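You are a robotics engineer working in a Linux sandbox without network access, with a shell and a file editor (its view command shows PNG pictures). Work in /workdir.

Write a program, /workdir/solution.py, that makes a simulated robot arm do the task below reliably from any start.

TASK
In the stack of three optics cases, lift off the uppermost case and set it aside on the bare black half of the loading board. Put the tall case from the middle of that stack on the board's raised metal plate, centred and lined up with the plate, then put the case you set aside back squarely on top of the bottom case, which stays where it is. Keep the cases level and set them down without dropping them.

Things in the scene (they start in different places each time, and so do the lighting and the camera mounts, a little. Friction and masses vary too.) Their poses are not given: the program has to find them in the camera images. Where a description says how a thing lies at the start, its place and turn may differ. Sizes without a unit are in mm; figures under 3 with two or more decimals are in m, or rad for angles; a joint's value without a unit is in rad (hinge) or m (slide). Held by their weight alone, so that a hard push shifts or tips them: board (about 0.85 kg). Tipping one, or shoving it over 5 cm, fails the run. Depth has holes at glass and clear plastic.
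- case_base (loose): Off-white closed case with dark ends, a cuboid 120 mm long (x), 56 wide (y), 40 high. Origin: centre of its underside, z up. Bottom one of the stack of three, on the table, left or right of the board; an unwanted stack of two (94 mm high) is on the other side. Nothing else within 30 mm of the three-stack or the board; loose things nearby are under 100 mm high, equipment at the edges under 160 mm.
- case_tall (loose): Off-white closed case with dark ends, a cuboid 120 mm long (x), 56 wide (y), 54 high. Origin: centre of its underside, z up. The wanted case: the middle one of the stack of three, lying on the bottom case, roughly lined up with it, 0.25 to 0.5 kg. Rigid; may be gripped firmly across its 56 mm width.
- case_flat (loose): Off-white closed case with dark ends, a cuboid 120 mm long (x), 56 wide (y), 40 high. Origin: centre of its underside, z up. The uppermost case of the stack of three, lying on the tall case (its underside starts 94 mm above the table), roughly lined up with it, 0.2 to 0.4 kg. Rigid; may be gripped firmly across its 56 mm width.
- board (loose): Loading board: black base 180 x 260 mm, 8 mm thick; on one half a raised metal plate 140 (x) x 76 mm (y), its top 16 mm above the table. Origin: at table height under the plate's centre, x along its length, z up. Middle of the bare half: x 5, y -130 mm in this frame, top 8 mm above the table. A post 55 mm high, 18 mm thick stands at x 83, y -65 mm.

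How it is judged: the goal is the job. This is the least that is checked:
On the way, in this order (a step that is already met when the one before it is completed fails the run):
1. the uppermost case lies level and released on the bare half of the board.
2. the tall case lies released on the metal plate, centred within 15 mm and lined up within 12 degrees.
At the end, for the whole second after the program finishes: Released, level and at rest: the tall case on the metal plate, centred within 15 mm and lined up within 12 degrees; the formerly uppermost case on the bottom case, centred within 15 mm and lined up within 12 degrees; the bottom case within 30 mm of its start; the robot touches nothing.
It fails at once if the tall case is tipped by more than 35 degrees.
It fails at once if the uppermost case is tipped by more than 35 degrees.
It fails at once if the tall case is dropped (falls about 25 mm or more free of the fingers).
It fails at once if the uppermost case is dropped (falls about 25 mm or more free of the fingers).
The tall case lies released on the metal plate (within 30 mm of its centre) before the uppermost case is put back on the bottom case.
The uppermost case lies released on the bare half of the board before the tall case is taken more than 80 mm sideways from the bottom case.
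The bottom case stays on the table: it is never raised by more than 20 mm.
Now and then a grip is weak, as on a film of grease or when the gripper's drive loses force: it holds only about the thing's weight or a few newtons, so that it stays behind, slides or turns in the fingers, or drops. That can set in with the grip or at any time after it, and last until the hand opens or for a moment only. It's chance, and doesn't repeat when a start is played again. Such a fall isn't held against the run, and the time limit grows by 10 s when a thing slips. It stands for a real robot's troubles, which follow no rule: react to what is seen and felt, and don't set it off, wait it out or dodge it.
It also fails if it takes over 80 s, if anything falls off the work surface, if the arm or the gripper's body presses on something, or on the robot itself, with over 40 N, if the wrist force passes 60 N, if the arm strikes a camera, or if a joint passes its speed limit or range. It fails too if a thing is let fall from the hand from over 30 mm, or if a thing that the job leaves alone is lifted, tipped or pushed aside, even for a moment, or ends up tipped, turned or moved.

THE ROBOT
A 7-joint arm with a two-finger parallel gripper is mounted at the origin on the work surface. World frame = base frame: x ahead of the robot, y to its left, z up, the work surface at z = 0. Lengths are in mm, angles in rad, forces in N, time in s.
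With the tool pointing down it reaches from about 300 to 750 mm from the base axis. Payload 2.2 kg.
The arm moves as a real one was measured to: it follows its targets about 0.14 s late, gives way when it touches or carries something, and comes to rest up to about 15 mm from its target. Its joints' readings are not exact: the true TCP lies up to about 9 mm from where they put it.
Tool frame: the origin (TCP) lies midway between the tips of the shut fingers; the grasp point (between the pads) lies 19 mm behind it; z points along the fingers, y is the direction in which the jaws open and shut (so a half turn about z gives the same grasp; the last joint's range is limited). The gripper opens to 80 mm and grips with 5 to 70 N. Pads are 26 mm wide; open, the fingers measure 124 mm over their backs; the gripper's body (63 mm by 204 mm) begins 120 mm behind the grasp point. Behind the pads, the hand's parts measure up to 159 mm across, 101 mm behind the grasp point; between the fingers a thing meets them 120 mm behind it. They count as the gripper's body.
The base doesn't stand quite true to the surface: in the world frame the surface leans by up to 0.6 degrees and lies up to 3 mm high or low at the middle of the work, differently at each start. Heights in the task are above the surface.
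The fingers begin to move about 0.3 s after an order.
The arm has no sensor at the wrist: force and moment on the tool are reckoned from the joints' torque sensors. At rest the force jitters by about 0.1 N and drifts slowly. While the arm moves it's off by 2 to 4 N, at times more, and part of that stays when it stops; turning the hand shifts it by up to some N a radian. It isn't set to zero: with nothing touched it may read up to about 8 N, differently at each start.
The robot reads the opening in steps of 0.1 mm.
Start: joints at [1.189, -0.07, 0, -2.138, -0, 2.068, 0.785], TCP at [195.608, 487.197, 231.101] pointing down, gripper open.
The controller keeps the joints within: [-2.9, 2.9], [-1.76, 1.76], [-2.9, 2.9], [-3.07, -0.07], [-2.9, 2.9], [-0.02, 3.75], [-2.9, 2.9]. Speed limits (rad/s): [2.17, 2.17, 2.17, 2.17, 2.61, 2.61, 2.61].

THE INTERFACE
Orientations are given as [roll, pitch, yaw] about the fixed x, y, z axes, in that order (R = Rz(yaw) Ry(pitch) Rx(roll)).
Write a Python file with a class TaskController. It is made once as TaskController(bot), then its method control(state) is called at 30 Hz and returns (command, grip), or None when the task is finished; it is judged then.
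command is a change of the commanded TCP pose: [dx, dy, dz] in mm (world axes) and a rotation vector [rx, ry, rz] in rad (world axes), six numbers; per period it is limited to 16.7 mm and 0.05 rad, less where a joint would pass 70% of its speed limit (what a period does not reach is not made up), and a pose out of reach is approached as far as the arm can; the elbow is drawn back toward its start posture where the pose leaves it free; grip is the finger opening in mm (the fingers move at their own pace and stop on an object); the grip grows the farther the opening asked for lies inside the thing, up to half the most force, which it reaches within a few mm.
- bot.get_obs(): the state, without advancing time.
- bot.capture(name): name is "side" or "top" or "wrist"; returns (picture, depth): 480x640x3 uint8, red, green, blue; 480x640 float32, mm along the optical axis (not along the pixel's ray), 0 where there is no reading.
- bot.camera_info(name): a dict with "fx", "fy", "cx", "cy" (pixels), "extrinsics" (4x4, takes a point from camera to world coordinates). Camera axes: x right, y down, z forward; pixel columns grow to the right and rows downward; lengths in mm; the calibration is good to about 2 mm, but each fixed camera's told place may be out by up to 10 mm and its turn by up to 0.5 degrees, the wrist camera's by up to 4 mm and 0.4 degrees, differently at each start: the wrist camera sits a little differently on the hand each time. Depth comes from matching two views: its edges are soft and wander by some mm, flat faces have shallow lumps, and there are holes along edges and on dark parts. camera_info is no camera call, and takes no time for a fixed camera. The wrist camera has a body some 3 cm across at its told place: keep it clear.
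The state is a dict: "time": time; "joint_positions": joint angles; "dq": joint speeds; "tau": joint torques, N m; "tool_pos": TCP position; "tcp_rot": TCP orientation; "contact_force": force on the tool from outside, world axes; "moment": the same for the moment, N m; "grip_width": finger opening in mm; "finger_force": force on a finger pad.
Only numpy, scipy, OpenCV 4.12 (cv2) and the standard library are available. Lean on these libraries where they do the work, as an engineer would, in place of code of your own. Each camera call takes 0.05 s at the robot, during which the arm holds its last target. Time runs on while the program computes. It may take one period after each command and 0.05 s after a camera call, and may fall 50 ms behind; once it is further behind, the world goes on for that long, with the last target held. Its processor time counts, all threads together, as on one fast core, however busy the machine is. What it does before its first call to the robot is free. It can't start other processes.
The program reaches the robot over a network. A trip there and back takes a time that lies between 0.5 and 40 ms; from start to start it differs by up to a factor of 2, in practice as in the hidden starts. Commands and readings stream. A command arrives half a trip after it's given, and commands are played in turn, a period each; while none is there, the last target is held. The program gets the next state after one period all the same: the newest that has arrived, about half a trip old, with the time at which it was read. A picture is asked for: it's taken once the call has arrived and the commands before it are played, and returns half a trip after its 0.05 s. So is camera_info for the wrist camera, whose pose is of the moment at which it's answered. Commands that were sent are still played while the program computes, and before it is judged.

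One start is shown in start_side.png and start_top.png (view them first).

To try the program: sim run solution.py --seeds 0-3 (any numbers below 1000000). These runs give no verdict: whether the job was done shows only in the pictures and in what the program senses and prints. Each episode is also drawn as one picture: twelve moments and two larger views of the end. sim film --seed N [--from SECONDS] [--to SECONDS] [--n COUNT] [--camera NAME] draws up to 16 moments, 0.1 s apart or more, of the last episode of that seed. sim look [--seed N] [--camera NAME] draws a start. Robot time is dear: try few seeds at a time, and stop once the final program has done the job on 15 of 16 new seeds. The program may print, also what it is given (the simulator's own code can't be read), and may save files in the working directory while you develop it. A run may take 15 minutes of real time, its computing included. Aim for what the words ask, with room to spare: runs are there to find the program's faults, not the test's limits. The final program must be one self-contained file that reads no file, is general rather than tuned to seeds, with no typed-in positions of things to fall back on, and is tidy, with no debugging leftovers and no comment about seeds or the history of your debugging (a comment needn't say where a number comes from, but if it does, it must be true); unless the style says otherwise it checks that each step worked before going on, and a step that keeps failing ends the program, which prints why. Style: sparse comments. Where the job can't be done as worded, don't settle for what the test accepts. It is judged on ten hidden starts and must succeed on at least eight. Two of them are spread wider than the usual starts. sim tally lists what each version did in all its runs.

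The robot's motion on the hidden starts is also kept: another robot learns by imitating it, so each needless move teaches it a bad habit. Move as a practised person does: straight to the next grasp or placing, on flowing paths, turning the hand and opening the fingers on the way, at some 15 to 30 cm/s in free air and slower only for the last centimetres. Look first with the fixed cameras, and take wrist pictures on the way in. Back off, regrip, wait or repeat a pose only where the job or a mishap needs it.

View /workdir/start_side.png

View /workdir/start_top.png

```bash
cd /workdir; ls -la; sim --help; sim run --help; sim look --help; sim film --help; python3 -c "import numpy, scipy, cv2; print(numpy.__version__, scipy.__version__, cv2.__version__)"; nproc
```

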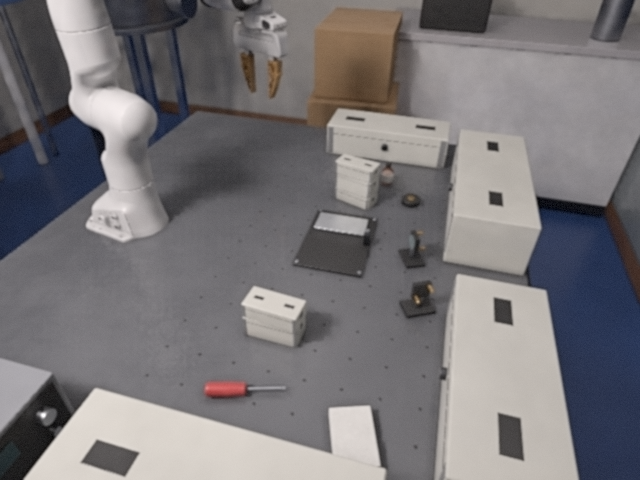

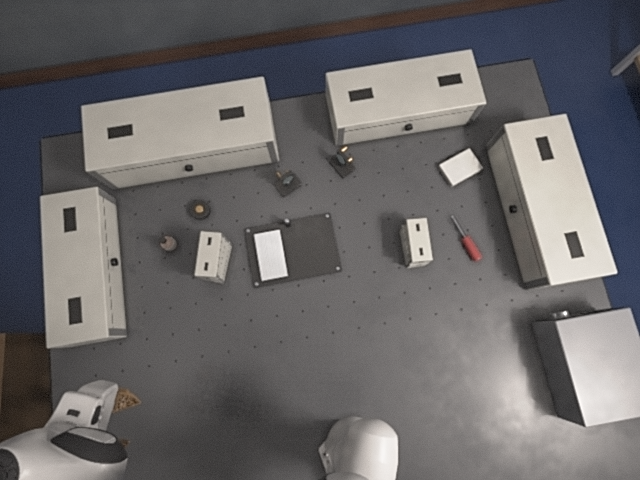

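```text
total 788
drwxr-xr-x  3 agent agent   4096 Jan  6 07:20 .
drwxr-xr-x 23 root  root    4096 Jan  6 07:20 ..
drwxr-xr-x  2 agent agent   4096 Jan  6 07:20 pics
-rw-r--r--  1 agent agent 373086 Jan  1  1970 start_side.png
-rw-r--r--  1 agent agent 416693 Jan  1  1970 start_top.png
usage: sim [-h] {run,look,film,tally} ...

positional arguments:
  {run,look,film,tally}

options:
  -h, --help            show this help message and exit
usage: sim run [-h] [--seeds SEEDS] [--film] program

positional arguments:
  program

options:
  -h, --help     show this help message and exit
  --seeds SEEDS
  --film
usage: sim look [-h] [--seed SEED] [--camera CAMERA]

options:
  -h, --help       show this help message and exit
  --seed SEED
  --camera CAMERA
usage: sim film [-h] [--seed SEED] [--from START] [--to STOP] [--n N]
                [--camera CAMERA]

options:
  -h, --help       show this help message and exit
  --seed SEED
  --from START
  --to STOP
  --n N
  --camera CAMERA
2.3.5 1.16.1 4.12.0
4
```

```bash
cd /workdir; mkdir -p data; cat > grab.py <<'E'
import numpy as np, pickle, time, os, glob
class TaskController:
    def __init__(s, bot):
        s.bot=bot
    def control(s, st):
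        d={'state':st}
        for n in ('top','side','wrist'):
            d[n]=(*s.bot.capture(n), s.bot.camera_info(n))
        k=len(glob.glob('data/g*.pkl'))
        pickle.dump(d,open('data/g%d.pkl'%k,'wb'))
        np.set_printoptions(precision=3,suppress=True)
        print(k,st,[d[n][2] for n in ('top','side','wrist')], s.bot.get_obs()['time'])
        return None
E
sim run grab.py --seeds 0-5; ls data pics; sim tally
```

```text
seed 0: ran (1.46 s)
  peaks (forces smoothed over 0.04 s; joint_speed as a share of its limit): {'wrist_N': 0.03, 'joint_speed': 0.0}
  printed:
    2 {'time': 0.0, 'joint_positions': array([ 1.189, -0.069, -0.001, -2.137, -0.   ,  2.068,  0.785]), 'dq': array([-0.003, -0.001, -0.002, -0.   ,  0.001,  0.004,  0.   ]), 'tau': array([  0.683, -28.741,   0.696,  22.764,   0.803,   2.117,  -0.094]), 'tool_pos': array([196.1  , 487.189, 230.941]), 'tcp_rot': array([-3.142,  0.   ,  1.188]), 'contact_force': array([ 1.589,  0.998, -1.54 ]), 'moment': array([ 0.124, -0.334, -0.089]), 'finger_force': 0.0, 'grip_width': 80.497} [{'fx': 420.2374373269928, 'fy': 420.2374373269928, 'cx': 320.31199156147926, 'cy': 246.6099095138664, 'extrinsics': array([[  -0.01 ,   -0.983,    0.182,  318.051],
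           [  -1.   ,    0.011,    0.002,   -4.084],
           [  -0.004,   -0.182,   -0.983, 1209.376],
           [   0.   ,    0.   ,    0.   ,    1.   ]])}, {'fx': 451.5858153959255, 'fy': 451.5858153959255, 'cx': 321.97199475173466, 'cy': 237.7473430093618, 'extrinsics': array([[   0.964,    0.16 ,   -0.211,  763.137],
           [   0.264,   -0.562,    0.783, -889.1  ],
           [   0.007,   -0.811,   -0.585,  750.193],
           [   0.   ,    0.   ,    0.   ,    1.   ]])}, {'fx': 420.4371004095604, 'fy': 420.4371004095604, 'cx': 317.1713453258915, 'cy': 241.61311288061702, 'extrinsics': array([[  0.928,  -0.361,  -0.094, 219.035],
           [ -0.373,  -0.897,  -0.235, 558.194],
           [  0.001,   0.253,  -0.967, 415.818],
           [  0.   ,   0.   ,   0.   ,   1.   ]])}] 0.1583
seed 1: ran (1.46 s)
  peaks (forces smoothed over 0.04 s; joint_speed as a share of its limit): {'wrist_N': 0.02, 'joint_speed': 0.0}
  printed:
    3 {'time': 0.0, 'joint_positions': array([ 1.189, -0.069, -0.001, -2.137,  0.   ,  2.068,  0.785]), 'dq': array([-0.002,  0.   ,  0.003,  0.002,  0.002,  0.002,  0.001]), 'tau': array([  0.233, -27.832,   0.264,  23.542,   0.569,   2.81 ,  -0.106]), 'tool_pos': array([196.099, 487.192, 230.938]), 'tcp_rot': array([-3.142,  0.   ,  1.188]), 'contact_force': array([-0.419, -2.417, -0.437]), 'moment': array([-0.089,  0.026, -0.095]), 'finger_force': 0.0, 'grip_width': 80.497} [{'fx': 420.2374373269928, 'fy': 420.2374373269928, 'cx': 320.31199156147926, 'cy': 246.6099095138664, 'extrinsics': array([[  -0.02 ,   -0.983,    0.183,  305.54 ],
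           [  -1.   ,    0.021,    0.003,   15.401],
           [  -0.007,   -0.183,   -0.983, 1226.278],
           [   0.   ,    0.   ,    0.   ,    1.   ]])}, {'fx': 451.5858153959255, 'fy': 451.5858153959255, 'cx': 321.97199475173466, 'cy': 237.7473430093618, 'extrinsics': array([[   0.97 ,    0.12 ,   -0.213,  769.036],
           [   0.242,   -0.589,    0.771, -870.577],
           [  -0.033,   -0.799,   -0.6  ,  765.747],
           [   0.   ,    0.   ,    0.   ,    1.   ]])}, {'fx': 420.4371004095604, 'fy': 420.4371004095604, 'cx': 317.1713453258915, 'cy': 241.61311288061702, 'extrinsics': array([[  0.928,  -0.361,  -0.094, 219.03 ],
           [ -0.373,  -0.897,  -0.235, 558.196],
           [  0.001,   0.253,  -0.967, 415.819],
           [  0.   ,   0.   ,   0.   ,   1.   ]])}] 0.1583
seed 2: ran (1.46 s)
  peaks (forces smoothed over 0.04 s; joint_speed as a share of its limit): {'wrist_N': 0.03, 'joint_speed': 0.0}
  printed:
    1 {'time': 0.0, 'joint_positions': array([ 1.189, -0.069, -0.001, -2.137, -0.   ,  2.068,  0.785]), 'dq': array([ 0.002,  0.001,  0.002, -0.002,  0.001,  0.   ,  0.   ]), 'tau': array([ -0.079, -28.984,  -0.079,  23.351,   0.454,   2.507,  -0.03 ]), 'tool_pos': array([196.1  , 487.195, 230.94 ]), 'tcp_rot': array([-3.142,  0.   ,  1.188]), 'contact_force': array([-0.137,  0.284, -1.712]), 'moment': array([0.05 , 0.116, 0.012]), 'finger_force': 0.0, 'grip_width': 80.497} [{'fx': 420.2374373269928, 'fy': 420.2374373269928, 'cx': 320.31199156147926, 'cy': 246.6099095138664, 'extrinsics': array([[   0.014,   -0.982,    0.19 ,  308.155],
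           [  -1.   ,   -0.017,   -0.017,   21.211],
           [   0.02 ,   -0.19 ,   -0.982, 1233.531],
           [   0.   ,    0.   ,    0.   ,    1.   ]])}, {'fx': 451.5858153959255, 'fy': 451.5858153959255, 'cx': 321.97199475173466, 'cy': 237.7473430093618, 'extrinsics': array([[   0.966,    0.174,   -0.193,  758.685],
           [   0.259,   -0.594,    0.762, -870.059],
           [   0.018,   -0.785,   -0.619,  783.656],
           [   0.   ,    0.   ,    0.   ,    1.   ]])}, {'fx': 420.4371004095604, 'fy': 420.4371004095604, 'cx': 317.1713453258915, 'cy': 241.61311288061702, 'extrinsics': array([[  0.928,  -0.361,  -0.094, 219.035],
           [ -0.373,  -0.897,  -0.235, 558.193],
           [  0.001,   0.253,  -0.967, 415.818],
           [  0.   ,   0.   ,   0.   ,   1.   ]])}] 0.1583
seed 3: ran (1.46 s)
  peaks (forces smoothed over 0.04 s; joint_speed as a share of its limit): {'wrist_N': 0.04, 'joint_speed': 0.0}
  printed:
    0 {'time': 0.0, 'joint_positions': array([ 1.189, -0.069, -0.001, -2.137,  0.   ,  2.068,  0.785]), 'dq': array([ 0.   ,  0.002, -0.001, -0.001, -0.   , -0.002,  0.   ]), 'tau': array([  0.614, -26.959,   0.606,  21.231,   0.634,   1.938,  -0.012]), 'tool_pos': array([196.11 , 487.188, 230.939]), 'tcp_rot': array([-3.142,  0.   ,  1.188]), 'contact_force': array([0.917, 0.967, 1.981]), 'moment': array([ 0.127, -0.106, -0.014]), 'finger_force': 0.0, 'grip_width': 80.497} [{'fx': 420.2374373269928, 'fy': 420.2374373269928, 'cx': 320.31199156147926, 'cy': 246.6099095138664, 'extrinsics': array([[   0.023,   -0.986,    0.166,  310.659],
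           [  -1.   ,   -0.022,    0.011,    9.676],
           [  -0.007,   -0.167,   -0.986, 1230.115],
           [   0.   ,    0.   ,    0.   ,    1.   ]])}, {'fx': 451.5858153959255, 'fy': 451.5858153959255, 'cx': 321.97199475173466, 'cy': 237.7473430093618, 'extrinsics': array([[   0.965,    0.171,   -0.199,  734.984],
           [   0.261,   -0.577,    0.774, -859.391],
           [   0.017,   -0.799,   -0.601,  752.488],
           [   0.   ,    0.   ,    0.   ,    1.   ]])}, {'fx': 420.4371004095604, 'fy': 420.4371004095604, 'cx': 317.1713453258915, 'cy': 241.61311288061702, 'extrinsics': array([[  0.928,  -0.361,  -0.094, 219.046],
           [ -0.373,  -0.897,  -0.235, 558.189],
           [  0.001,   0.253,  -0.967, 415.817],
           [  0.   ,   0.   ,   0.   ,   1.   ]])}] 0.1583
seed 4: ran (1.46 s)
  peaks (forces smoothed over 0.04 s; joint_speed as a share of its limit): {'wrist_N': 0.04, 'joint_speed': 0.0}
  printed:
    5 {'time': 0.0, 'joint_positions': array([ 1.189, -0.069, -0.001, -2.137,  0.   ,  2.068,  0.785]), 'dq': array([-0.001, -0.001, -0.001,  0.001,  0.001, -0.001,  0.   ]), 'tau': array([ -1.264, -28.164,  -1.269,  23.768,  -0.064,   3.078,  -0.259]), 'tool_pos': array([196.099, 487.195, 230.942]), 'tcp_rot': array([-3.142,  0.   ,  1.188]), 'contact_force': array([-3.382, -1.166, -0.515]), 'moment': array([-0.139,  0.514, -0.197]), 'finger_force': 0.0, 'grip_width': 80.497} [{'fx': 420.2374373269928, 'fy': 420.2374373269928, 'cx': 320.31199156147926, 'cy': 246.6099095138664, 'extrinsics': array([[   0.009,   -0.982,    0.186,  304.485],
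           [  -1.   ,   -0.007,    0.014,    3.214],
           [  -0.012,   -0.186,   -0.982, 1230.529],
           [   0.   ,    0.   ,    0.   ,    1.   ]])}, {'fx': 451.5858153959255, 'fy': 451.5858153959255, 'cx': 321.97199475173466, 'cy': 237.7473430093618, 'extrinsics': array([[   0.953,    0.175,   -0.247,  782.747],
           [   0.302,   -0.567,    0.766, -898.133],
           [  -0.006,   -0.805,   -0.593,  785.153],
           [   0.   ,    0.   ,    0.   ,    1.   ]])}, {'fx': 420.4371004095604, 'fy': 420.4371004095604, 'cx': 317.1713453258915, 'cy': 241.61311288061702, 'extrinsics': array([[  0.928,  -0.361,  -0.094, 219.03 ],
           [ -0.373,  -0.897,  -0.235, 558.195],
           [  0.001,   0.253,  -0.967, 415.818],
           [  0.   ,   0.   ,   0.   ,   1.   ]])}] 0.1583
seed 5: ran (1.46 s)
  peaks (forces smoothed over 0.04 s; joint_speed as a share of its limit): {'wrist_N': 0.03, 'joint_speed': 0.0}
  printed:
    4 {'time': 0.0, 'joint_positions': array([ 1.189, -0.069, -0.001, -2.137,  0.   ,  2.068,  0.785]), 'dq': array([-0.001, -0.002,  0.001,  0.   ,  0.001, -0.003, -0.001]), 'tau': array([ -0.263, -28.525,  -0.265,  23.259,   0.598,   2.783,   0.148]), 'tool_pos': array([196.097, 487.187, 230.937]), 'tcp_rot': array([-3.142,  0.   ,  1.188]), 'contact_force': array([-0.627, -0.863, -0.478]), 'moment': array([-0.241,  0.097,  0.146]), 'finger_force': 0.0, 'grip_width': 80.497} [{'fx': 420.2374373269928, 'fy': 420.2374373269928, 'cx': 320.31199156147926, 'cy': 246.6099095138664, 'extrinsics': array([[  -0.019,   -0.984,    0.179,  307.643],
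           [  -1.   ,    0.017,   -0.011,   14.829],
           [   0.008,   -0.179,   -0.984, 1214.35 ],
           [   0.   ,    0.   ,    0.   ,    1.   ]])}, {'fx': 451.5858153959255, 'fy': 451.5858153959255, 'cx': 321.97199475173466, 'cy': 237.7473430093618, 'extrinsics': array([[   0.97 ,    0.128,   -0.205,  743.655],
           [   0.242,   -0.57 ,    0.785, -881.322],
           [  -0.017,   -0.812,   -0.584,  766.571],
           [   0.   ,    0.   ,    0.   ,    1.   ]])}, {'fx': 420.4371004095604, 'fy': 420.4371004095604, 'cx': 317.1713453258915, 'cy': 241.61311288061702, 'extrinsics': array([[  0.928,  -0.361,  -0.094, 219.034],
           [ -0.373,  -0.897,  -0.235, 558.194],
           [  0.001,   0.253,  -0.967, 415.818],
           [  0.   ,   0.   ,   0.   ,   1.   ]])}] 0.1583
6 run
data:
g0.pkl
g1.pkl
g2.pkl
g3.pkl
g4.pkl
g5.pkl

pics:
version 1, grab.py: 6 runs, on seeds 0-5; peak wrist force 0 N, highest fall 0 mm, largest shift of a thing to be left alone 0 mm
The program as it stands hasn't run.
```

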